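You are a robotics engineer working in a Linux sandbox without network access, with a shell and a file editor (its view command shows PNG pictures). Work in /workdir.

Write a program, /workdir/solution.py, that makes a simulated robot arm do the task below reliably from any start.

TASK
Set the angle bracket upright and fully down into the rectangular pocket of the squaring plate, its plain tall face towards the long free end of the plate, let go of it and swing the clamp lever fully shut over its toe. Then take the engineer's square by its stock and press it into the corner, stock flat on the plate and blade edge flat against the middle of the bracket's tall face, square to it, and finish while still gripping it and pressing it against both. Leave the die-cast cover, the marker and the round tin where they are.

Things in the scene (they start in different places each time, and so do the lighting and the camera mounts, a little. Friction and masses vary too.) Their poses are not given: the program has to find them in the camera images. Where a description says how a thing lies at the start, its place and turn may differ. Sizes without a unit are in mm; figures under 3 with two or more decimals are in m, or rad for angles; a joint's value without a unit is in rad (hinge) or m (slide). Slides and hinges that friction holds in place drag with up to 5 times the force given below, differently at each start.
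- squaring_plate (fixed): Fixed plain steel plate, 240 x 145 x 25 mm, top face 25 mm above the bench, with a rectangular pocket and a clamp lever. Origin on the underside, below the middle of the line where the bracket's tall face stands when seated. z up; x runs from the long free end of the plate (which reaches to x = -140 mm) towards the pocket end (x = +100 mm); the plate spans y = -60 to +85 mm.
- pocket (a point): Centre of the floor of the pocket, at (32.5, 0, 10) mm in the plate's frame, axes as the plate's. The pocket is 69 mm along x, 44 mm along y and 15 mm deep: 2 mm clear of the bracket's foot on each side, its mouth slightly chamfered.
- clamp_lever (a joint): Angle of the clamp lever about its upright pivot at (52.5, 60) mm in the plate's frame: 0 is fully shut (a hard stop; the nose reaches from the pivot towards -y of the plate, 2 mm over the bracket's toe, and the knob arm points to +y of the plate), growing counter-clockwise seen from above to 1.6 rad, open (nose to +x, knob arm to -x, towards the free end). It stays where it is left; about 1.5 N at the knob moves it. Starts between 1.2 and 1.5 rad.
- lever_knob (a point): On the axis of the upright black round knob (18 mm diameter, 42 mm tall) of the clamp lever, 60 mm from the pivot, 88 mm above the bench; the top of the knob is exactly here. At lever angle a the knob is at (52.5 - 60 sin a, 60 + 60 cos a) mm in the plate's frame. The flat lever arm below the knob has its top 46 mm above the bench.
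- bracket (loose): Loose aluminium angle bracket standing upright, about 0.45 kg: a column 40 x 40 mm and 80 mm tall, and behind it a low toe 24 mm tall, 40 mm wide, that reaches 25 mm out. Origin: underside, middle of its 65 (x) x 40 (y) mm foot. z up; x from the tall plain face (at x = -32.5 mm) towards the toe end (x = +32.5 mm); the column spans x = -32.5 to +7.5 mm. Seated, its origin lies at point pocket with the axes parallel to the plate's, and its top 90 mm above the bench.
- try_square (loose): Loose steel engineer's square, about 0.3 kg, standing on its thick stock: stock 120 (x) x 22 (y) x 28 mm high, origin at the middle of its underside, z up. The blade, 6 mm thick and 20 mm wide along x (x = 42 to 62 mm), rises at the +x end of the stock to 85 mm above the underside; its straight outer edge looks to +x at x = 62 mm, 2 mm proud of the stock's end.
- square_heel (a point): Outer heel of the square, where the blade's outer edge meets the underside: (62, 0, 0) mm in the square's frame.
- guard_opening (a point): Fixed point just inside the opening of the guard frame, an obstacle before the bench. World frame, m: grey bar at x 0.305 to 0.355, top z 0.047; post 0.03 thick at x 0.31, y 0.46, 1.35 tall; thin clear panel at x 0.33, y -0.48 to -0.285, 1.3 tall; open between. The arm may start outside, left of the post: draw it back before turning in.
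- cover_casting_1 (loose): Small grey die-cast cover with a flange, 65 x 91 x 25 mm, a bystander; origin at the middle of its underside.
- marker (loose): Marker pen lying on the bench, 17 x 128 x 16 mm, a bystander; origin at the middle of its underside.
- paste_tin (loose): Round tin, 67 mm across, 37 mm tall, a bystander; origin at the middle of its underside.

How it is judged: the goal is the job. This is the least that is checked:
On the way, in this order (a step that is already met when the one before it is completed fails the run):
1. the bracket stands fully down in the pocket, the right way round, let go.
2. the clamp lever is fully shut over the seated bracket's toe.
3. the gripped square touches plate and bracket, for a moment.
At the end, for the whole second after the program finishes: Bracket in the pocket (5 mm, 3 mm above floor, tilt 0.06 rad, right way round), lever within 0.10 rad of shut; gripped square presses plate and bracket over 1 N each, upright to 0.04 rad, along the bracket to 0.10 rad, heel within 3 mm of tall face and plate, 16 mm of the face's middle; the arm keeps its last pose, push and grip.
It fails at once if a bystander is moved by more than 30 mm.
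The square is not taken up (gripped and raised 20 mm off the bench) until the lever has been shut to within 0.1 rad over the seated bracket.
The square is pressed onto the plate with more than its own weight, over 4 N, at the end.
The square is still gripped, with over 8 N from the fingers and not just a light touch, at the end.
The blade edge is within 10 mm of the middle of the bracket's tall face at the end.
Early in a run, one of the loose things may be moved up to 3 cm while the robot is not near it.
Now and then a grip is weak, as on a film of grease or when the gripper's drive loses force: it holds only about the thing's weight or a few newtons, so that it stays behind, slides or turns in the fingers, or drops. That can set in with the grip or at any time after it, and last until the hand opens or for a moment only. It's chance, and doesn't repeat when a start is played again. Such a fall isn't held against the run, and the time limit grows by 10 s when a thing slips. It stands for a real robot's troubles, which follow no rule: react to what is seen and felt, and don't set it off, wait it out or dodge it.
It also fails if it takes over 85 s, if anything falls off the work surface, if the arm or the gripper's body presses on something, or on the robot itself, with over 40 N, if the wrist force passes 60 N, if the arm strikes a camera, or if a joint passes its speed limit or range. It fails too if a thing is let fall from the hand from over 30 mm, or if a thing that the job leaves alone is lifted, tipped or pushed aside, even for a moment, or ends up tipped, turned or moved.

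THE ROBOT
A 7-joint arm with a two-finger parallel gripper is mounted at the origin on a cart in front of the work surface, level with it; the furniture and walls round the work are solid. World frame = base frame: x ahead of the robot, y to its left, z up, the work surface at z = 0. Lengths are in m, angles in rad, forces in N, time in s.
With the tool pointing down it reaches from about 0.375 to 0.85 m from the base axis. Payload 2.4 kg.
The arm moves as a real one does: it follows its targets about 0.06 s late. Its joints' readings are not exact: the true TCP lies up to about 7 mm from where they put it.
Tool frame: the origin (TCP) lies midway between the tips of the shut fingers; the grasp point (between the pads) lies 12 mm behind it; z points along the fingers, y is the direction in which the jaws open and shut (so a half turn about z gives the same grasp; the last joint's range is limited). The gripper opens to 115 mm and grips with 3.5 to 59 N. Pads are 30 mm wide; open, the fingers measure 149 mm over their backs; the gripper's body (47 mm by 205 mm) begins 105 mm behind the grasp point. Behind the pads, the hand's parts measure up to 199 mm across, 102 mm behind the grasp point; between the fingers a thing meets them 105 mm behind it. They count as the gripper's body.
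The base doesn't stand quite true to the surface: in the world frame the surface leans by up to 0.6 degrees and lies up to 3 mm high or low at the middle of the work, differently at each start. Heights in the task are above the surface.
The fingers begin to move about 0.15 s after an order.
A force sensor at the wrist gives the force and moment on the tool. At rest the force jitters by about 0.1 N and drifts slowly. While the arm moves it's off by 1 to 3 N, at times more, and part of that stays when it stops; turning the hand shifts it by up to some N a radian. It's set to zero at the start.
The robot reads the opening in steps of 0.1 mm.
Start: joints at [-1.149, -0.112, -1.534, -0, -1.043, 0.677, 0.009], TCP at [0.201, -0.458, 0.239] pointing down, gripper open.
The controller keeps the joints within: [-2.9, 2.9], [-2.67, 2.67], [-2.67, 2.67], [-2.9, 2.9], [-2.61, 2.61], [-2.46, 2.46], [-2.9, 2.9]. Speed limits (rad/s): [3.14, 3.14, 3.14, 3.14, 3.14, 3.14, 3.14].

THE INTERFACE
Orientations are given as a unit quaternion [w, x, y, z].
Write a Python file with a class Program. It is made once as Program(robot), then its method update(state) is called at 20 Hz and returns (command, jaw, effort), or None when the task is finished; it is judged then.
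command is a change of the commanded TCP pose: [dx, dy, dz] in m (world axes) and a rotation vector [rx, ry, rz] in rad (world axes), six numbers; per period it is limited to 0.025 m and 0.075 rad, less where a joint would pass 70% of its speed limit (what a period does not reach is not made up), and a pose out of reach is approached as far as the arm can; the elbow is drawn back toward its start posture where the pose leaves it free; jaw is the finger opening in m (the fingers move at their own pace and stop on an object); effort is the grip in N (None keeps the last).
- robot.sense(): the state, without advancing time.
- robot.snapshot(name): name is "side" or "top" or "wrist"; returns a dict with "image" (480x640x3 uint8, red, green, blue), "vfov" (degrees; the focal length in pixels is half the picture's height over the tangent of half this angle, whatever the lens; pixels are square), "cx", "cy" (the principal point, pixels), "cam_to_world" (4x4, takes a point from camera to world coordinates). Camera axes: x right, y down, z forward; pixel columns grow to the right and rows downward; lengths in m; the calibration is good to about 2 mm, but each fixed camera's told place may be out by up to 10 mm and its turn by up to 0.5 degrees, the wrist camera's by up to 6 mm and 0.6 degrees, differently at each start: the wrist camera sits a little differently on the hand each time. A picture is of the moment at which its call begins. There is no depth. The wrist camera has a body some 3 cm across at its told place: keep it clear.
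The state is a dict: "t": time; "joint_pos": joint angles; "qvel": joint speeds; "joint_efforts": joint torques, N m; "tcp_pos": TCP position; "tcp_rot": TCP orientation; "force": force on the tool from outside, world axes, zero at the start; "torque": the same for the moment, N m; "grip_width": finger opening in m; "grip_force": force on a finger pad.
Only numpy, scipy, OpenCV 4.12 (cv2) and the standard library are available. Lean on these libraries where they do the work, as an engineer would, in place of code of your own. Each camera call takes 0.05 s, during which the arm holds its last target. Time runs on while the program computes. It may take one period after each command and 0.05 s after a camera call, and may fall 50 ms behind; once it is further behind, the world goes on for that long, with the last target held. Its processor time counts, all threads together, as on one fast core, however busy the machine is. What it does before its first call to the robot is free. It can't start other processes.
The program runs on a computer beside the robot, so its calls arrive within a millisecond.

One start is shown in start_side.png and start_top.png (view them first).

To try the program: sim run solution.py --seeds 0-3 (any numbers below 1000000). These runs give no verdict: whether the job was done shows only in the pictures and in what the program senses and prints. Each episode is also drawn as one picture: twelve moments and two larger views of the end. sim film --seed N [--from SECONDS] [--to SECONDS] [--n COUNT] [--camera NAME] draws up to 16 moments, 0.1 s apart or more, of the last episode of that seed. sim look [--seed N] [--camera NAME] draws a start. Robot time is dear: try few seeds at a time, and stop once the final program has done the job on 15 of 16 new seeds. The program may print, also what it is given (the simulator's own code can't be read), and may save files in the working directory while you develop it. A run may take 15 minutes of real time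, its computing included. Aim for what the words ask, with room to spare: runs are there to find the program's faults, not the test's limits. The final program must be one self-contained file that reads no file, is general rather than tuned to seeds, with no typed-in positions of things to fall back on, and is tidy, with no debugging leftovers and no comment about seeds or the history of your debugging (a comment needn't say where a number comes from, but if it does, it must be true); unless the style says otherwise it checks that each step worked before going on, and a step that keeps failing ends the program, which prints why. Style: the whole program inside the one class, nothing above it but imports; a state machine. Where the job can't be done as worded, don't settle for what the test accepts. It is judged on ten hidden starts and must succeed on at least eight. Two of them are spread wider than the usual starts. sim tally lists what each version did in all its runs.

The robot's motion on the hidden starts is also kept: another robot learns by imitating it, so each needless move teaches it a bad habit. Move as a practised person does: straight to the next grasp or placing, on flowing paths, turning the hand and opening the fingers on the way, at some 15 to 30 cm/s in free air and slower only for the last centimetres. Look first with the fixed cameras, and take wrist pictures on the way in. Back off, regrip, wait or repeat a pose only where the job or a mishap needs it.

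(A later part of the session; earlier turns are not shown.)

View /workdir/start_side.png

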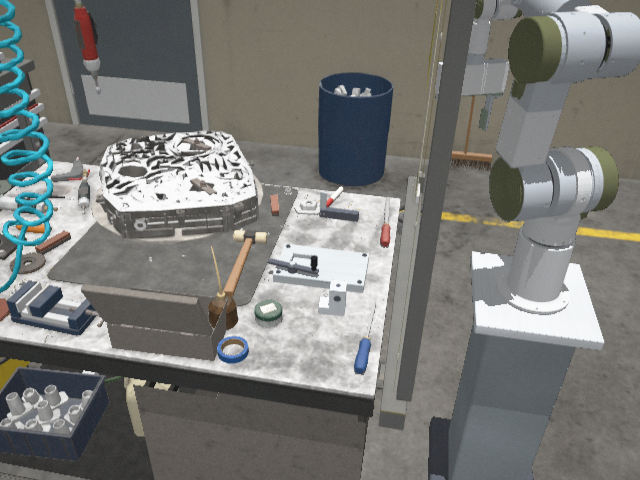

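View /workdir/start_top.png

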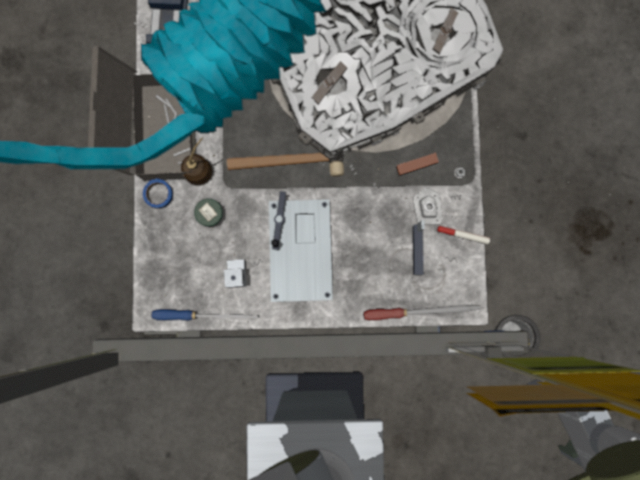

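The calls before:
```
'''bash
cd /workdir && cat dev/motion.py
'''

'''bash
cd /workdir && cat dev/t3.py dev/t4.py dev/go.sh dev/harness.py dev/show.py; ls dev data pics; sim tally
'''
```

```text
    # ------------------------------------------------------------------ moving the hand

    def _coordinates(self, pose):
        """(x, y, z, yaw, pitch, roll) of a hand pose, the yaw within half a turn of the arm's bearing."""
        yaw, pitch, roll = Rotation.from_matrix(pose[:3, :3]).as_euler("ZYX")
        bearing = np.arctan2(pose[1, 3], pose[0, 3])
        return np.r_[pose[:3, 3], bearing + self._wrap(yaw - bearing), pitch, roll]

    @staticmethod
    def _at_height(coordinates, z):
        return np.r_[coordinates[:2], z, coordinates[3:]]

    def _command(self, aim, trimming):
        """The step to the new aim. The trim makes up for what the arm is steadily off its aims."""
        error = 0.2 * self.aims[-3] + 0.8 * self.aims[-2] - self.readings[-1][1]
        error[3] = self._wrap(error[3])
        self.trim += trimming * np.clip(error, -0.006, 0.006)
        self.aims = self.aims[1:] + [aim]
        old, self.sent = self.sent, aim + self.trim
        turn = Rotation.from_euler("ZYX", self.sent[3:]) * Rotation.from_euler("ZYX", old[3:]).inv()
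        return np.r_[self.sent[:3] - old[:3], turn.as_rotvec()]

    def _follow(self, limit=FAST):
        """One period along the route. A lead point runs it, and smoothing rounds its corners."""
        lead, time_left = self.trail[-1], self.PERIOD
        while self.route and time_left > 0:
            goal, speed = self.route[0]
            gap = goal - lead
            needed = max(np.linalg.norm(gap[:3]) / min(speed, limit), np.linalg.norm(gap[3:]) / self.TURN_RATE, 1e-9)
            lead = lead + gap * min(time_left / needed, 1.0)
            if needed <= time_left:
                self.route.pop(0)
            time_left -= needed
        self.trail = self.trail[1:] + [lead]
        aim = self.SMOOTHING @ self.trail
        slow = np.linalg.norm(aim - self.aims[-3]) < 0.008
        return self._command(aim, 0.1 if slow else 0.05 if self.now < 2.5 else 0.01)

    def _creep(self, velocity, trimming=0.0):
        """One period of slow, unsmoothed motion, for work by touch."""
        aim = self.aims[-1] + np.r_[velocity, np.zeros(6 - len(velocity))] * self.PERIOD
        self.route, self.trail = [], [aim] * len(self.trail)
        return self._command(aim, np.array(trimming))

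    def _to_go(self):
        """How far the aim still has to go along the route."""
        points = [self.aims[-1], self.trail[-1]] + [goal for goal, _ in self.route]
        return np.linalg.norm(np.diff(points, axis=0)[:, :3], axis=1).sum()

    def _finish_route(self, within=0.001):
        while self.route or self._to_go() > within:
            yield self._follow()

    def _distance(self, coordinates):
        return np.linalg.norm(self.hand[:2, 3] - coordinates[:2])

    def _guard_gap(self, points):
        """Least distance between the arm and the guard on the path through these hand coordinates."""
        path = np.vstack([np.linspace(a, b, 25) for a, b in zip(points, points[1:])])
        wrists = (path[:, :3] + Rotation.from_euler("ZYX", path[:, 3:]).apply([0, 0, self.WRIST]))[:, :2]
        ahead = wrists / np.linalg.norm(wrists, axis=1, keepdims=True)
        axes = np.stack([ahead, ahead[:, ::-1] * [-1, 1]], 1)
        local = np.einsum("nij,ngj->ngi", axes, self.GUARD - wrists[:, None])[:, :, None]
        return np.linalg.norm(local - np.clip(local, self.ARM[:, 0], self.ARM[:, 1]), axis=-1).min()

    def _entry(self, goal):
        """Way points that draw the hand back, past the guard, and through its opening towards `goal`."""
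        start = self.trail[-1]
        bearing = np.arctan2(start[1], start[0])

        def gate(radius, angle, share):
            """The wrist at these polar coordinates, the hand `share` of the way to its final height and turn."""
            point = (1 - share) * np.r_[start[:3], np.sign(bearing) * angle, 0, 0] + share * goal
            lever = Rotation.from_euler("ZYX", point[3:]).apply([0, 0, self.WRIST])
            point[:2] = radius * np.array([np.cos(angle), np.sign(bearing) * np.sin(angle)]) - lever[:2]
            return point

        back = [gate(radius, angle, 0) for radius, angle in ((0.32, 1.0), (0.295, 0.62)) if abs(bearing) > angle]
        for through in ([], [gate(0.37, 0.30, 0.35)], [gate(0.37, 0.30, 0.35), gate(0.57, 0.35, 0.8)]):
            if self._guard_gap(([start] + back)[-1:] + through + [goal]) > 0.028:
                break
        return [(point, self.FAST) for point in back + through]

    def _approach(self):
        """Hand coordinates over, just above and at the part's grasp.

        Where the wrist would come near the guard, the hand leans forward to carry it clear.
        """
        part = self.PARTS[self.part]
        grasp = self.poses[self.part] @ self._frame(part["grasp"])
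        place = self.poses["plate"] @ self._frame((0.02 if self.part == "bracket" else -0.07, 0, 0))
        for pitch in (0.0, 0.1, 0.2, 0.3):
            self.lean = self._frame(pitch=pitch)
            if self._guard_gap([self._coordinates(pose @ self.lean) for pose in (grasp, place)]) > 0.028:
                break
        return [self._coordinates(grasp @ self._frame((0, 0, up)) @ self.lean) for up in (part["hover"], 0.02, 0)]

    def _lift(self, z):
        """Route straight up to height z, easing off gently."""
        start = self.trail[-1]
        return [(self._at_height(start, min(start[2] + 0.010, z)), self.SLOW), (self._at_height(start, z), self.BRISK)]

    def _obstacles(self):
        """(point on its top, distance to keep) of what stands taller than a part is carried."""
        margin = 0.012 if self.plate_seen else 0.024
        hinge = self._hinge(self.lever)
        found = [(self._apply(hinge, (0, y, 0.050)), 0.008 + margin) for y in (-0.05, -0.025, 0, 0.03)]
        found.append((self._apply(hinge, (0, self.KNOB_RADIUS, 0.088)), 0.009 + margin))
        if self.part == "bracket":
            return found + [(self._apply(self.poses["square"], (0.052, 0, 0.085)), 0.010 + margin)]
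        return found + [(self._apply(self._seated(), (x, y, 0.080)), margin)
                        for x in (-0.0325, 0.0075) for y in (-0.02, 0, 0.02)]

    def _carry_route(self, corners):
        """Route of the hand through `corners` that carries the part low but over whatever is in the way."""
        half, nodes = self.PARTS[self.part]["half"], np.array([self.trail[-1]] + corners)
        marks = np.r_[0, np.cumsum(np.linalg.norm(np.diff(nodes[:, :2], axis=0), axis=1) + 1e-6)]
        along = np.linspace(0, marks[-1], int(marks[-1] / 0.012) + 2)
        path = np.transpose([np.interp(along, marks, column) for column in nodes.T])
        path[:, 3] = np.linspace(nodes[0, 3], nodes[-1, 3], len(path))
        tops, keep = (np.array(column) for column in zip(*self._obstacles()))
        floor = np.full(len(path), self.poses["plate"][2, 3] + self.CARRY_HEIGHT)
        local = np.array([self._apply(np.linalg.inv(self._frame(point[:3], *point[3:]) @ self.held), tops)
                          for point in path])
        gaps = np.linalg.norm(np.maximum(abs(local[..., :2]) - half, 0), axis=2)
        for i, close in enumerate(gaps < np.minimum(keep, gaps[0] - 0.002)):
            if close.any():
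                floor = np.maximum(floor, tops[close, 2].max() + 0.016 - abs(along - along[i]))
        path[:, 2] = floor + np.linalg.inv(self.held)[2, 3]
        return self._lift(path[0, 2]) + [(point, self.FAST) for point in path[1:]]

    def _shift_route(self, change):
        """Moves the end of the route by `change`, and the way points before it by a growing share."""
        route = self.route or [(self.trail[-1], self.SLOW)]
        self.route = [(point + change * (i + 1) / len(route), speed) for i, (point, speed) in enumerate(route)]

    def _placing(self, back, up):
        """Hand coordinates that hold the part over its place, `up` above the plate's top.

        The square's heel is kept `back` short of the bracket's face.
        """
        x = self.POCKET[0] if self.part == "bracket" else -self.HEEL - back
        return self._coordinates(self.poses["plate"] @ self._frame((x, 0, self.PLATE_TOP + up))
                                 @ np.linalg.inv(self.held))

    def _holding(self):
        """Whether the part is still between the fingers."""
        return abs(self.width - 2 * self.PARTS[self.part]["half"][1]) < 0.003

    def _squeezing(self):
        return self._holding() and self.squeeze > 0.9 * self.GRIP

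    def _let_go(self, opening):
        self.jaw, self.held, start = opening, None, self.now
        while self.width < opening - 0.010 and self.now - start < 1.0:
            yield self._creep([0, 0, 0])

    # ------------------------------------------------------------------ states

    def _look(self):
        """Finds everything with the fixed cameras and sets off for the bracket."""
        missing = self._survey()
        if missing:
            yield self._follow()
            return self._retry(f"the fixed cameras don't show the {missing}", "look")
        self._calibrate_wrist()
        self.route = self._entry(self._approach()[0])
        return "reach"

    def _reach(self):
        """Flies to the part, setting the fingers and finding it exactly on the way in."""
        name, part = self.part, self.PARTS[self.part]
        hover = self._approach()[0]
        self.route.append((hover, self.FAST))
        self.jaw = part["opening"]
        while self._distance(hover) > 0.015 and (self._distance(hover) > 0.075 or self._in_sight(name) < 0.7):
            yield self._follow(self.BRISK if self._distance(hover) < 0.16 else self.FAST)
        if not self._see_part(self._wrist_view(), 0.2):
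            yield from self._finish_route()
            if not self._see_part(self._wrist_view(), 0.4):
                return self._retry(f"the {name} is not where it was seen", "recover")
        self.route = self.route[:-1]
        return "sink"

    def _sink(self):
        """Lowers the open fingers around the part, with a last look while there is still room to stop."""
        hover, close, grasp = self._approach()
        self.route += [(hover, self.BRISK), (close, self.SINK), (grasp, self.SLOW)]
        while len(self.route) > 2 or self.aims[-1][2] > grasp[2] + 0.063:
            yield self._follow()
        if not self._see_part(self._wrist_view(), 0.2):
            yield self._creep([0, 0, 0])
            return self._retry(f"the {self.part} is not where it was seen", "recover")
        change = self._approach()[2] - grasp
        if np.linalg.norm(change[:2]) > 0.006 or np.linalg.norm(change[3:]) > 0.11:
            yield self._creep([0, 0, 0])
            self.route = self._lift(hover[2])
            return self._retry(f"the {self.part} has been moved", "sink")
        self.route = [(point + change, speed) for point, speed in self.route]

        rest = np.mean(self.forces, 0)
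        while self._to_go() > 0.010:
            if self.forces[-1][2] - rest[2] > 12:
                yield self._creep([0, 0, (self.hand[2, 3] + 0.004 - self.aims[-1][2]) / self.PERIOD])
                return self._retry(f"the fingers met something on the way down to the {self.part}", "recover")
            yield self._follow()
        return "grip"

    def _grip(self):
        """Shuts the fingers on the part until they squeeze it with full force."""
        self.jaw, start, touching = 0.0, self.now, 0
        while not (self._squeezing() and self._to_go() < 0.001):
            touching += self._holding()
            if touching > 5:
                yield from self._let_go(self.PARTS[self.part]["opening"] - 0.004)
                return self._retry(f"the grip on the {self.part} is weak", "grip")
            if self.now - start > 1.0:
                return self._retry(f"the fingers missed the {self.part}", "recover")
            yield self._follow()
        x, _, z = (self.lean @ np.linalg.inv(self.hand) @ self.poses[self.part])[:3, 3]
        self.held = self.lean.T @ self._frame((x, 0, z))  # the jaws have centred and squared it
        self.taken_at = self.aims[-1]
        return "carry"

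    def _carry(self):
        """Carries the part to just short of its place, finding the plate exactly on the way in."""
        def over():
            return self._placing(0.017, 0.024)

        above = over()
        corners = [above]
        x, y, _ = self._apply(np.linalg.inv(self.poses["plate"]), self.poses[self.part][:3, 3])
        if self.part == "square" and x > -self.HEEL - 0.02 and abs(y) > 0.05:  # come round the bracket's corner
            corners.insert(0, above + np.r_[0.045 * np.sign(y) * self.poses["plate"][:3, 1], 0, 0, 0])
        self.route = self._carry_route(corners)
        if not self.plate_seen:
            while self._to_go() > 0.04:
                yield self._follow(self.BRISK if self._to_go() < 0.12 else self.FAST)
            view = self._wrist_view()
            self._see_hold(view)
            self._see_plate(view)
            self._shift_route(over() - above)
        self.route += [(over(), self.BRISK), (self._placing(*self.PARTS[self.part]["standoff"]), self.SLOW)]
        yield from self._finish_route(0.003)
        return "align"

    def _align(self):
        """Checks the hold, and the pocket, from close by, and makes up for any shift in the fingers."""
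        view = self._wrist_view()
        if not self._see_hold(view):
            return self._retry(f"the {self.part} has turned in the fingers", "set_down")
        if self.part == "bracket":
            self._see_plate(view)
            if not self.plate_seen:
                return self._stop("the wrist camera does not show the plate")
        goal = self._placing(*self.PARTS[self.part]["standoff"])
        change = goal - self.trail[-1]
        if np.linalg.norm(change[:3]) > 0.005 or np.linalg.norm(change[3:]) > 0.02:
            self.route = [(goal, self.SLOW)]
            yield from self._finish_route()
        return "seat" if self.part == "bracket" else "press"

    def _seat(self):
        """Lowers the bracket by touch, giving way to the pocket's chamfer and walls."""
        rest, start = np.mean(self.forces[-8:], 0), self.now
        goal = self._placing(0, self.POCKET[2] - self.PLATE_TOP)
        give, stalled = np.zeros(6), 0
        while True:
            force, height = self.forces[-1] - rest, self.hand[2, 3] - goal[2]
            stalled = stalled + 1 if force[2] > 5 else 0
            if stalled and height < 0.006:
                if abs(height) < 0.005:  # touch tells the plate's height better than sight
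                    self._move_plate(self._frame((0, 0, height)) @ self.poses["plate"])
                return "release"
            if height < -0.007 or not self._holding() or self.now - start > 4:
                return "release"  # the fingers have slid: the picture will tell where it stands
            if stalled > 5:
                self.poses["bracket"] = self.hand @ self.held
                return self._retry("the bracket caught on the pocket's rim", "carry")
            give[:2] += np.clip((force[:2] - np.clip(force[:2], -3, 3)) * 2e-4, -0.001, 0.001)
            velocity = 7 * (goal + give - self.aims[-1])
            astray = 0.014 < height < 0.020 and self._distance(goal) > 0.0018
            velocity[2] = 0 if stalled else -0.012 if astray else -0.04 if height > 0.005 else -0.022
            yield self._creep(velocity, [0.1, 0.1, 0, 0.1, 0.1, 0.1] if force[2] < 3 else 0.0)

    def _release(self):
        """Lets go of the bracket and checks that it stands down in the pocket."""
        yield from self._let_go(0.054)
        view, seated = self._wrist_view(), self._seated()
        pose, match = self._locate(view, "bracket", seated, tilt=0.02)
        self.poses["bracket"] = seated
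        if match < self.MATCH or np.linalg.norm(pose[:3, 3] - seated[:3, 3]) > 0.007 or self._tilt(pose) > 0.06:
            return self._retry("the bracket is not down in the pocket", "recover")
        self._find_lever(view, self.lever + np.arange(-0.15, 0.15, 0.01), 1.2)
        self.route = self._lift(self.poses["plate"][2, 3] + self.CLEAR_HEIGHT)
        return "swing"

    def _at_knob(self, angle, height, pushing=False):
        """Hand coordinates that straddle the knob; the jaws turn most of the way with it."""
        knob = self._apply(self._hinge(angle), (0, self.KNOB_RADIUS, height))
        pose = self._frame(knob, self._yaw(self.poses["plate"]) - 1.1 * max(1 - angle / 1.35, 0))
        return self._coordinates(pose @ self._frame((0, pushing * (self.KNOB_OPENING / 2 - 0.009), 0)))

    def _swing(self):
        """Pushes the knob round with the inside of one finger until the lever meets its stop."""
        plate, height = self.poses["plate"], 0.063
        self.route += [(self._at_knob(self.lever, z), self.BRISK) for z in (self.CLEAR_HEIGHT, height)]
        while self.route or self._to_go() > 0.012:
            if self.hand[2, 3] > plate[2, 3] + 0.080:
                self.jaw = self.KNOB_OPENING
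            yield self._follow()
        rest = np.mean(self.forces, 0)
        self.route = [(self._at_knob(angle, height, True), 0.12) for angle in np.linspace(self.lever, 0.03, 12)]
        while self._to_go() > 0.004 and np.linalg.norm(self.forces[-1] - rest) < 22:
            yield self._follow()
        ahead, shut = plate[:3, 0], self._at_knob(0.0, height, True)
        drag = np.linalg.norm(np.median(self.forces[-8:], 0)[:2] - rest[:2])
        while (rest - self.forces[-1]) @ ahead < drag + 4.5 and (self.hand[:3, 3] - shut[:3]) @ ahead < 0.008:
            yield self._creep(0.045 * ahead)

        seen = self._find_lever(self._wrist_view(), np.arange(-0.04, 1.6, 0.02), 1.2)
        self.route = [(self._at_knob(max(self.lever, 0) * seen, z), self.BRISK) for z in (height, self.CLEAR_HEIGHT)]
        while self.route:
            yield self._follow()
        if not seen or self.lever > 0.05:
            return self._retry("the lever is not shut", "swing")
        self.part = "square"
        return "reach"

    def _press(self):
        """Floats the square up to the bracket, lets it down on the plate and presses it on both."""
        rest, start = np.mean(self.forces[-8:], 0), self.now
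        axes, goal = self.poses["plate"][:3, :3], self._placing(0, 0)
        steady, touched = 0, False
        while steady < 5:
            ahead, _, down = (self.forces[-1] - rest) @ axes * [-1, 1, 1]
            beyond = (self.hand[:3, 3] - goal[:3]) @ axes
            if not self._squeezing() or beyond[0] > 0.011 or beyond[2] < -0.006 or self.now - start > 4:
                self.poses["square"] = self._frame(goal[:3], *goal[3:]) @ self.held
                yield self._creep((self.hand[:3, 3] - self.aims[-1][:3]) / 2 / self.PERIOD)
                return self._retry("the square gave way in the fingers", "recover")
            touched = touched or (ahead > 5 and down < 5)
            if touched:
                sink = 0.018 if down < 4 else (14 - down) * 0.0005
            else:
                sink = np.clip(8 * (beyond[2] - 0.003), 0, 0.02) if down < 3 else -0.006
            firm = touched and 10 < ahead < 20 and 10 < down < 20 and beyond[0] > -0.004
            steady = steady + 1 if firm else 0
            velocity = [np.clip((14 - ahead) * 0.004, -0.03, 0.035), -3 * beyond[1], -sink]
            yield self._creep(axes @ velocity, [0, 0, 0, 0.2, 0.25, 0.25])
        print(f"Done at {self.now:.1f} s: the square is pressed on the bracket with {ahead:.0f} N "
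              f"and on the plate with {down:.0f} N")
        return None

    def _set_down(self):
        """Stands a badly held part down by touch: where it was taken, or else on the plate's free end."""
        spot = self.taken_at
        if self._distance(spot) > 0.015:
            free_end = self.poses["plate"] @ self._frame((-0.085, 0, self.PLATE_TOP))
            spot = self._coordinates(free_end @ np.linalg.inv(self.held))
            self.route = self._lift(self.hand[2, 3] + 0.025)
            self.route.append((self._at_height(spot, self.route[-1][0][2]), self.BRISK))
            yield from self._finish_route()
        rest = np.mean(self.forces[-8:], 0)
        while self._holding() and self.forces[-1][2] - rest[2] < 8 and self.aims[-1][2] > spot[2] + 0.001:
            yield self._creep([*(5 * (spot - self.aims[-1])[:2]), -0.04])
        self.poses[self.part] = self._frame(spot[:3], *spot[3:]) @ self.held
        return "recover"

    def _recover(self):
        """Opens the hand, looks down at where the part was last known to be, and goes for it afresh."""
        name, part = self.part, self.PARTS[self.part]
        if self._holding():
            yield from self._let_go(part["opening"])
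        self.jaw, self.held = part["opening"], None
        last = self.poses[name]
        height = self.poses["plate"][2, 3] + 0.150
        self.route = self._lift(height)
        self.route.append((self._at_height(self._coordinates(self._frame(last[:3, 3], self._yaw(last))
                                                              @ self._frame((-0.02, 0, 0))), height), self.FAST))
        yield from self._finish_route(0.003)
        if not self._find_fallen(self._wrist_view()):
            return self._stop(f"the {name} is not to be seen standing anywhere near")
        return "reach"
```

```text
import pickle,time,sys,glob,numpy as np,cv2
sys.path.insert(0,'.')
from solution import Program as B
np.set_printoptions(precision=2,suppress=True,linewidth=220)
class R:
    def __init__(s,d): s.d=d
    def snapshot(s,n): return s.d[n]
    def sense(s): return s.d['state']
class P(B):
    def _confirm(s,top,side,name,g,pv):
        s.top=top
        r=[B._confirm(s,top,side,name,[x],pv) for x in g]; r.sort(key=lambda e:-e[0])
        far=[x[0] for x in r if np.linalg.norm(x[1][:2,3]-r[0][1][:2,3])>.04]; flip=[x[0] for x in r if np.linalg.norm(x[1][:2,3]-r[0][1][:2,3])<=.04 and abs(s._wrap(s._yaw(x[1])-s._yaw(r[0][1])))>.5]
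        s.msg+=' | %s %.2f far %.2f turn %.2f '%(name,r[0][0],max(far+[0]),max(flip+[0]))+str(np.r_[r[0][1][:2,3],s._yaw(r[0][1])])+(' <<<' if r[0][0]-max(far+flip+[0])<.07 else '')
        return r[0]
ims=[]
for s in sorted(int(f[6:-4]) for f in glob.glob('data/s[0-9]*.pkl')):
    d=pickle.load(open(f'data/s{s}.pkl','rb')); p=P(R(d)); p.msg=''; t=time.process_time(); m=p._survey(); t=time.process_time()-t
    pl=p.poses['plate']
    print(s,m,np.r_[pl[:2,3],p._yaw(pl),p.lever] if pl is not None else '',p.msg,'%.2f'%t)
    A=d['top']['image'].copy()
    if m is None:
      for n in ('plate','bracket','square'):
        for u in p._outline(p.top,p.models[n],p.poses[n])[1][::2]: A[int(u[1]+.5),int(u[0]+.5)]=(255,0,0)
    A=A[165:335,130:500].copy(); cv2.putText(A,str(s),(3,14),0,.5,(255,255,0),1); ims.append(A)
ims=ims[16:]
while len(ims)%5: ims.append(ims[0]*0)
cv2.imwrite('pics/a.png',np.vstack([np.hstack(ims[i:i+5]) for i in range(0,len(ims),5)])[...,::-1])
import pickle,time,sys,glob,numpy as np,cv2
sys.path.insert(0,'.')
from solution import Program as B
np.set_printoptions(precision=2,suppress=True,linewidth=220)
p=B(None)
blade=p._model(p._prism([(0.042, 0.028), (0.062, 0.028), (0.062, 0.085), (0.042, 0.085)], 0.003),solids=p.models['square']['solids'],step=.004)
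for s in sorted(int(f[6:-4]) for f in glob.glob('data/s[0-9]*.pkl')):
    d=pickle.load(open(f'data/s{s}.pkl','rb'))
    top,side=(p._view(d[n],d[n]['cam_to_world']) for n in ('top','side'))
    plate=p.poses['plate']=p._find_plate(top)
    seen = p._search(side, p.models["plate"], plate, 0.054, 0.003, [0], 0.7)
    ss=seen[0]
    seen = p._fit(side, p.models["plate"], seen[1], [0.003, 0.003, 0, 0, 0, 0.01], (2,))[0]
    side["camera"] = plate @ np.linalg.inv(seen) @ side["camera"]
    _,grid=p._plan_view(top,.028,.004)
    log=np.log(p._sample(d['top']['image'],p._pixels(top,grid)).astype('f4')+12)
    col=log-log.mean(2,keepdims=True); col-=np.median(col,(0,1))
    plan=log.mean(2)+2*np.linalg.norm(col,axis=2)
    yaws = np.arange(0, np.pi, np.pi / 24); across, along = np.mgrid[-20:21, -20:21] * 0.004; responses = []
    for yaw in yaws:
        u, v = along * np.cos(yaw) + across * np.sin(yaw), across * np.cos(yaw) - along * np.sin(yaw)
        bar = (abs(u) < 0.060) & (abs(v) < 0.010)
        rims = [(abs(u) < 0.060) & (abs(v - offset) < 0.005) for offset in (-0.028, 0.028)]
        responses.append(np.minimum(*(cv2.filter2D(plan, -1, rim / rim.sum() - bar / bar.sum()) for rim in rims)))
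    loc=p._apply(np.linalg.inv(plate),grid)
    off=(abs(loc[...,0]+.02)>.14)|(abs(loc[...,1]-.0125)>.0925)
    R=np.max(responses,0)*off
    rows,cols=p._peaks(R,3,21)
    out=''
    for r,c in zip(rows,cols):
        yaw=yaws[np.argmax([x[r,c] for x in responses])]; yaw=(yaw+np.pi/2)%np.pi-np.pi/2
        out+=' | %.2f %s'%(R[r,c],np.r_[grid[r,c,:2],yaw])
        if r==rows[0]:
          for e in (0,np.pi):
            a,T=p._search(top,p.models['square'],p._frame(grid[r,c]*[1,1,0],yaw+e),.016,.002,(-.1,-.05,0,.05,.1),.7)
            b,T=p._search(side,p.models['square'],T,.012,.0015,[0],.7)
            out+=' (%.2f %.2f %.2f)'%(a,b,p._search(side,blade,T,.003,.0015,[0],.7)[0])
    print(s,'%.2f'%ss,out)
#!/bin/bash
# usage: go.sh [-i inject.py] seeds...
cd /workdir; INJ=/dev/null; if [ "$1" = -i ]; then INJ=$2; shift 2; fi
cat dev/head.py dev/vision.py dev/motion.py > solution.py
cat solution.py dev/harness.py $INJ > dev/run.py
for s in "$@"; do rm -f data/last.pkl; sim run dev/run.py --seeds $s | grep -v '^1 run'; mv data/last.pkl data/r$s.pkl 2>/dev/null; done

import pickle, time
Base=Program
class Rec:
    def __init__(s,r,o): s.r=r; s.o=o
    def sense(s): return s.r.sense()
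    def snapshot(s,n):
        d=s.r.snapshot(n); s.o.shots.append((n,d,s.o.now,s.o.state)); return d
class Program(Base):
    def __init__(s,r):
        s.ms=[]; s.shots=[]; s.log=[]; s.fits=[]; s.events=[]
        super().__init__(Rec(r,s)); s.last=None; s.t_state=0
    def note(s,view,name,T,m,tag,pose):
        px=s._outline(view,s.models[name],T)[1]
        s.fits.append((len(s.shots)-1,name,T,m,px,{k:view[k] for k in ('camera','hand','clear')},pose))
        H=np.linalg.inv(view['hand'])@T
        s.events.append('  %.2f %s %s %s m=%.2f w=%s ypr=%s  hand=%s %s'%(s.now,s.state,tag,name,m,(T[:3,3]*1e3).round(1),Rotation.from_matrix(T[:3,:3]).as_euler('ZYX').round(3),(H[:3,3]*1e3).round(1),Rotation.from_matrix(H[:3,:3]).as_euler('ZYX').round(3)))
    def _fit(s,*a,**k):
        r=super()._fit(*a,**k); s.ms.append(r[1]); return r
    def _calibrate_wrist(s):
        super()._calibrate_wrist(); s.events.append('  pads m=%.2f'%s.ms[-1])
    def _locate(s,view,name,pose,*a,**k):
        T,m=super()._locate(view,name,pose,*a,**k); s.note(view,name,T,m,'loc',pose); s.events[-1]+=' moved %s'%((T-pose)[:3,3]*1e3).round(1); return T,m
    def _see_hold(s,view):
        s.ms=[]; h=view['hand']@s.held; r=super()._see_hold(view); s.note(view,s.part,view['hand']@s.held,max(s.ms),'hold',h); return r
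    def _find_fallen(s,view):
        s.ms=[]; h=s.poses[s.part]; r=super()._find_fallen(view); s.note(view,s.part,s.poses[s.part],max(s.ms),'fallen',h); s.events[-1]+=str(np.round(s.ms,2)); return r
    def _confirm(s,top,side,name,g,p):
        r=super()._confirm(top,side,name,g,p); s.events.append('  confirm %s %.2f'%(name,r[0])); return r
    def _find_lever(s,view,angles,blur):
        r=super()._find_lever(view,angles,blur)
        sc=s._search(view,s.models['lever'],s._hinge(),0.,1.,[s.lever or 0],blur)[0]
        s.events.append('  %.2f lever %.3f score %.2f'%(s.now,s.lever or 0,sc))
        if s.state!='look': s.fits.append((len(s.shots)-1,'lever',None,sc,s._outline(view,s.models['lever'],s._hinge(s.lever))[1],None,None))
        return r
    def inject(s,st,c): return c
    def update(s,st):
        t0=time.process_time(); c=super().update(st); dt=time.process_time()-t0
        if c is None:
            s.t_state+=1
            if s.t_state<22: c=(np.zeros(6),s.jaw,None)
        if c is not None: c=s.inject(st,c)
        s.log.append(dict(st,state=s.state,aim=s.aims[-1].copy(),trim=s.trim.copy(),jaw=s.jaw,cpu=dt,hand=s._coordinates(s.hand),plate=s.poses.get('plate')))
        if s.state!=s.last: s.events.append('%.2f -> %s'%(st['t'],s.state)); s.last=s.state
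        if c is None or (len(s.log)%3==0 and dt<0.005): s.dump(c is None)
        return c
    def dump(s,final):
        if final:
            for n in ('wrist','side'): s.robot.snapshot(n)
            H=[l['hand'] for l in s.log]
            print('min guard gap %.3f'%s._guard_gap(H), 'lean %.2f'%np.arcsin(s.lean[0,2]), 'max cpu %.0f ms'%(1e3*max(l['cpu'] for l in s.log[1:])))
        pickle.dump(dict(log=s.log,shots=s.shots,fits=s.fits,events=s.events),open('/workdir/data/last.pkl','wb'))
import pickle,sys,numpy as np,cv2
np.set_printoptions(precision=1,suppress=True,linewidth=220,floatmode='fixed')
d=pickle.load(open(f'/workdir/data/r{sys.argv[1]}.pkl','rb'))
if len(sys.argv)>2:
    for l in d['log']:
        if float(sys.argv[2])<=l['t']<=float(sys.argv[3]):
            P=l['plate']; R=P[:3,:3]
            print('%.2f %-7s'%(l['t'],str(l['state'])),'pos',(l['hand'][:3]-P[:3,3])@R*1e3,'aim-pos',(l['aim']-l['hand'])[:3]@R*1e3,'ypr',(l['aim']-l['hand'])[3:]*1e3,'trim',l['trim'][:3]*1e3,'F',l['force']@R,'w %.1f g %.0f cpu %.0f'%(l['grip_width']*1e3,l['grip_force'],l['cpu']*1e3))
else:
    print('\n'.join(d['events']))
    ims=[]
    for i,(n,s,t,st) in enumerate(d['shots']):
        if i<3: continue
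        im=s['image'].copy()
        for f in d['fits']:
            if f[0]==i:
                for u in f[4]: cv2.circle(im,tuple((u*8).round().astype(int)),8,(255,0,0),-1,cv2.LINE_AA,3)
        cv2.putText(im,'%.2f %s'%(t,st),(5,20),0,.7,(255,255,0),2); ims.append(im)
    while len(ims)%4: ims.append(ims[0]*0)
    im=np.vstack([np.hstack(ims[i:i+4]) for i in range(0,len(ims),4)])
    cv2.imwrite('/workdir/pics/a.png',cv2.resize(im,None,fx=.78,fy=.78,interpolation=cv2.INTER_AREA)[...,::-1])
data:
fk.npy
kin.pkl
r0.pkl
r100.pkl
r101.pkl
r102.pkl
r103.pkl
r104.pkl
r105.pkl
r11.pkl
r14.pkl
r15.pkl
r2.pkl
r4.pkl
r6.pkl
r9.pkl
s0.pkl
s1.pkl
s10.pkl
s100.pkl
s101.pkl
s102.pkl
s103.pkl
s104.pkl
s105.pkl
s11.pkl
s12.pkl
s13.pkl
s14.pkl
s15.pkl
s2.pkl
s200.pkl
s201.pkl
s202.pkl
s203.pkl
s204.pkl
s205.pkl
s206.pkl
s207.pkl
s208.pkl
s209.pkl
s210.pkl
s211.pkl
s212.pkl
s213.pkl
s214.pkl
s215.pkl
s216.pkl
s217.pkl
s218.pkl
s219.pkl
s220.pkl
s221.pkl
s222.pkl
s223.pkl
s224.pkl
s225.pkl
s226.pkl
s227.pkl
s228.pkl
s229.pkl
s230.pkl
s231.pkl
s232.pkl
s233.pkl
s234.pkl
s235.pkl
s236.pkl
s237.pkl
s238.pkl
s239.pkl
s240.pkl
s241.pkl
s3.pkl
s4.pkl
s5.pkl
s6.pkl
s7.pkl
s8.pkl
s9.pkl
survey.pkl

dev:
data
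fk.py
go.sh
harness.py
head.py
kin.py
meas.py
motion.py
ortho.py
probe.py
run.py
show.py
survey.py
t1.py
t2.py
t3.py
t4.py
vision.py
z.py

pics:
a.png
b.png
film_19_0.png
film_20_2.png
film_21_2.png
film_22_11.png
film_23_11.png
film_24_0.png
film_25_15.png
film_26_11.png
film_27_0.png
film_28_9.png
film_29_14.png
film_30_9.png
film_31_4.png
film_32_6.png
film_33_4.png
film_34_4.png
film_35_9.png
film_36_100.png
film_37_101.png
film_38_102.png
film_39_103.png
film_40_104.png
film_41_105.png
look_1.png
look_2.png
look_3.png
look_4.png
part_0_0.png
part_1_9.png
part_2_4.png
part_3_4.png
part_4_4.png
part_5_4.png
part_6_9.png
part_7_103.png
version 1, dev/probe.py: 2 runs, on seeds 0-1; peak wrist force 1 N, highest fall 0 mm, largest shift of a thing to be left alone 0 mm
version 2, dev/probe.py: 64 runs, on seeds 0-15,100-105,200-241; peak wrist force 1 N, highest fall 0 mm, largest shift of a thing to be left alone 0 mm
version 3, dev/kin.py: 1 runs, on seeds 0; peak wrist force 2 N, highest fall 0 mm, largest shift of a thing to be left alone 0 mm
version 4, dev/survey.py: 1 runs, on seeds 2; peak wrist force 8 N, highest fall 0 mm, largest shift of a thing to be left alone 0 mm
version 5, dev/run.py: 1 runs, on seeds 2; peak wrist force 16 N, highest fall 0 mm, largest shift of a thing to be left alone 0 mm
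version 6, dev/run.py: 1 runs, on seeds 11; peak wrist force 24 N, highest fall 1 mm, largest shift of a thing to be left alone 0 mm
version 7, dev/run.py: 3 runs, on seeds 0,11,15; peak wrist force 20 N, highest fall 0 mm, largest shift of a thing to be left alone 0 mm
version 8, dev/run.py: 4 runs, on seeds 0,9,11,14; peak wrist force 19 N, highest fall 0 mm, largest shift of a thing to be left alone 0 mm
version 9, dev/run.py: 3 runs, on seeds 4,6,9; peak wrist force 61 N, highest fall 0 mm, largest shift of a thing to be left alone 0 mm
version 10, dev/run.py: 1 runs, on seeds 4; peak wrist force 61 N, highest fall 0 mm, largest shift of a thing to be left alone 0 mm
version 11, dev/run.py: 2 runs, on seeds 4,9; peak wrist force 20 N, highest fall 0 mm, largest shift of a thing to be left alone 0 mm
version 12, dev/run.py: 6 runs, on seeds 100-105; peak wrist force 19 N, highest fall 0 mm, largest shift of a thing to be left alone 0 mm
The program as it stands hasn't run.
```

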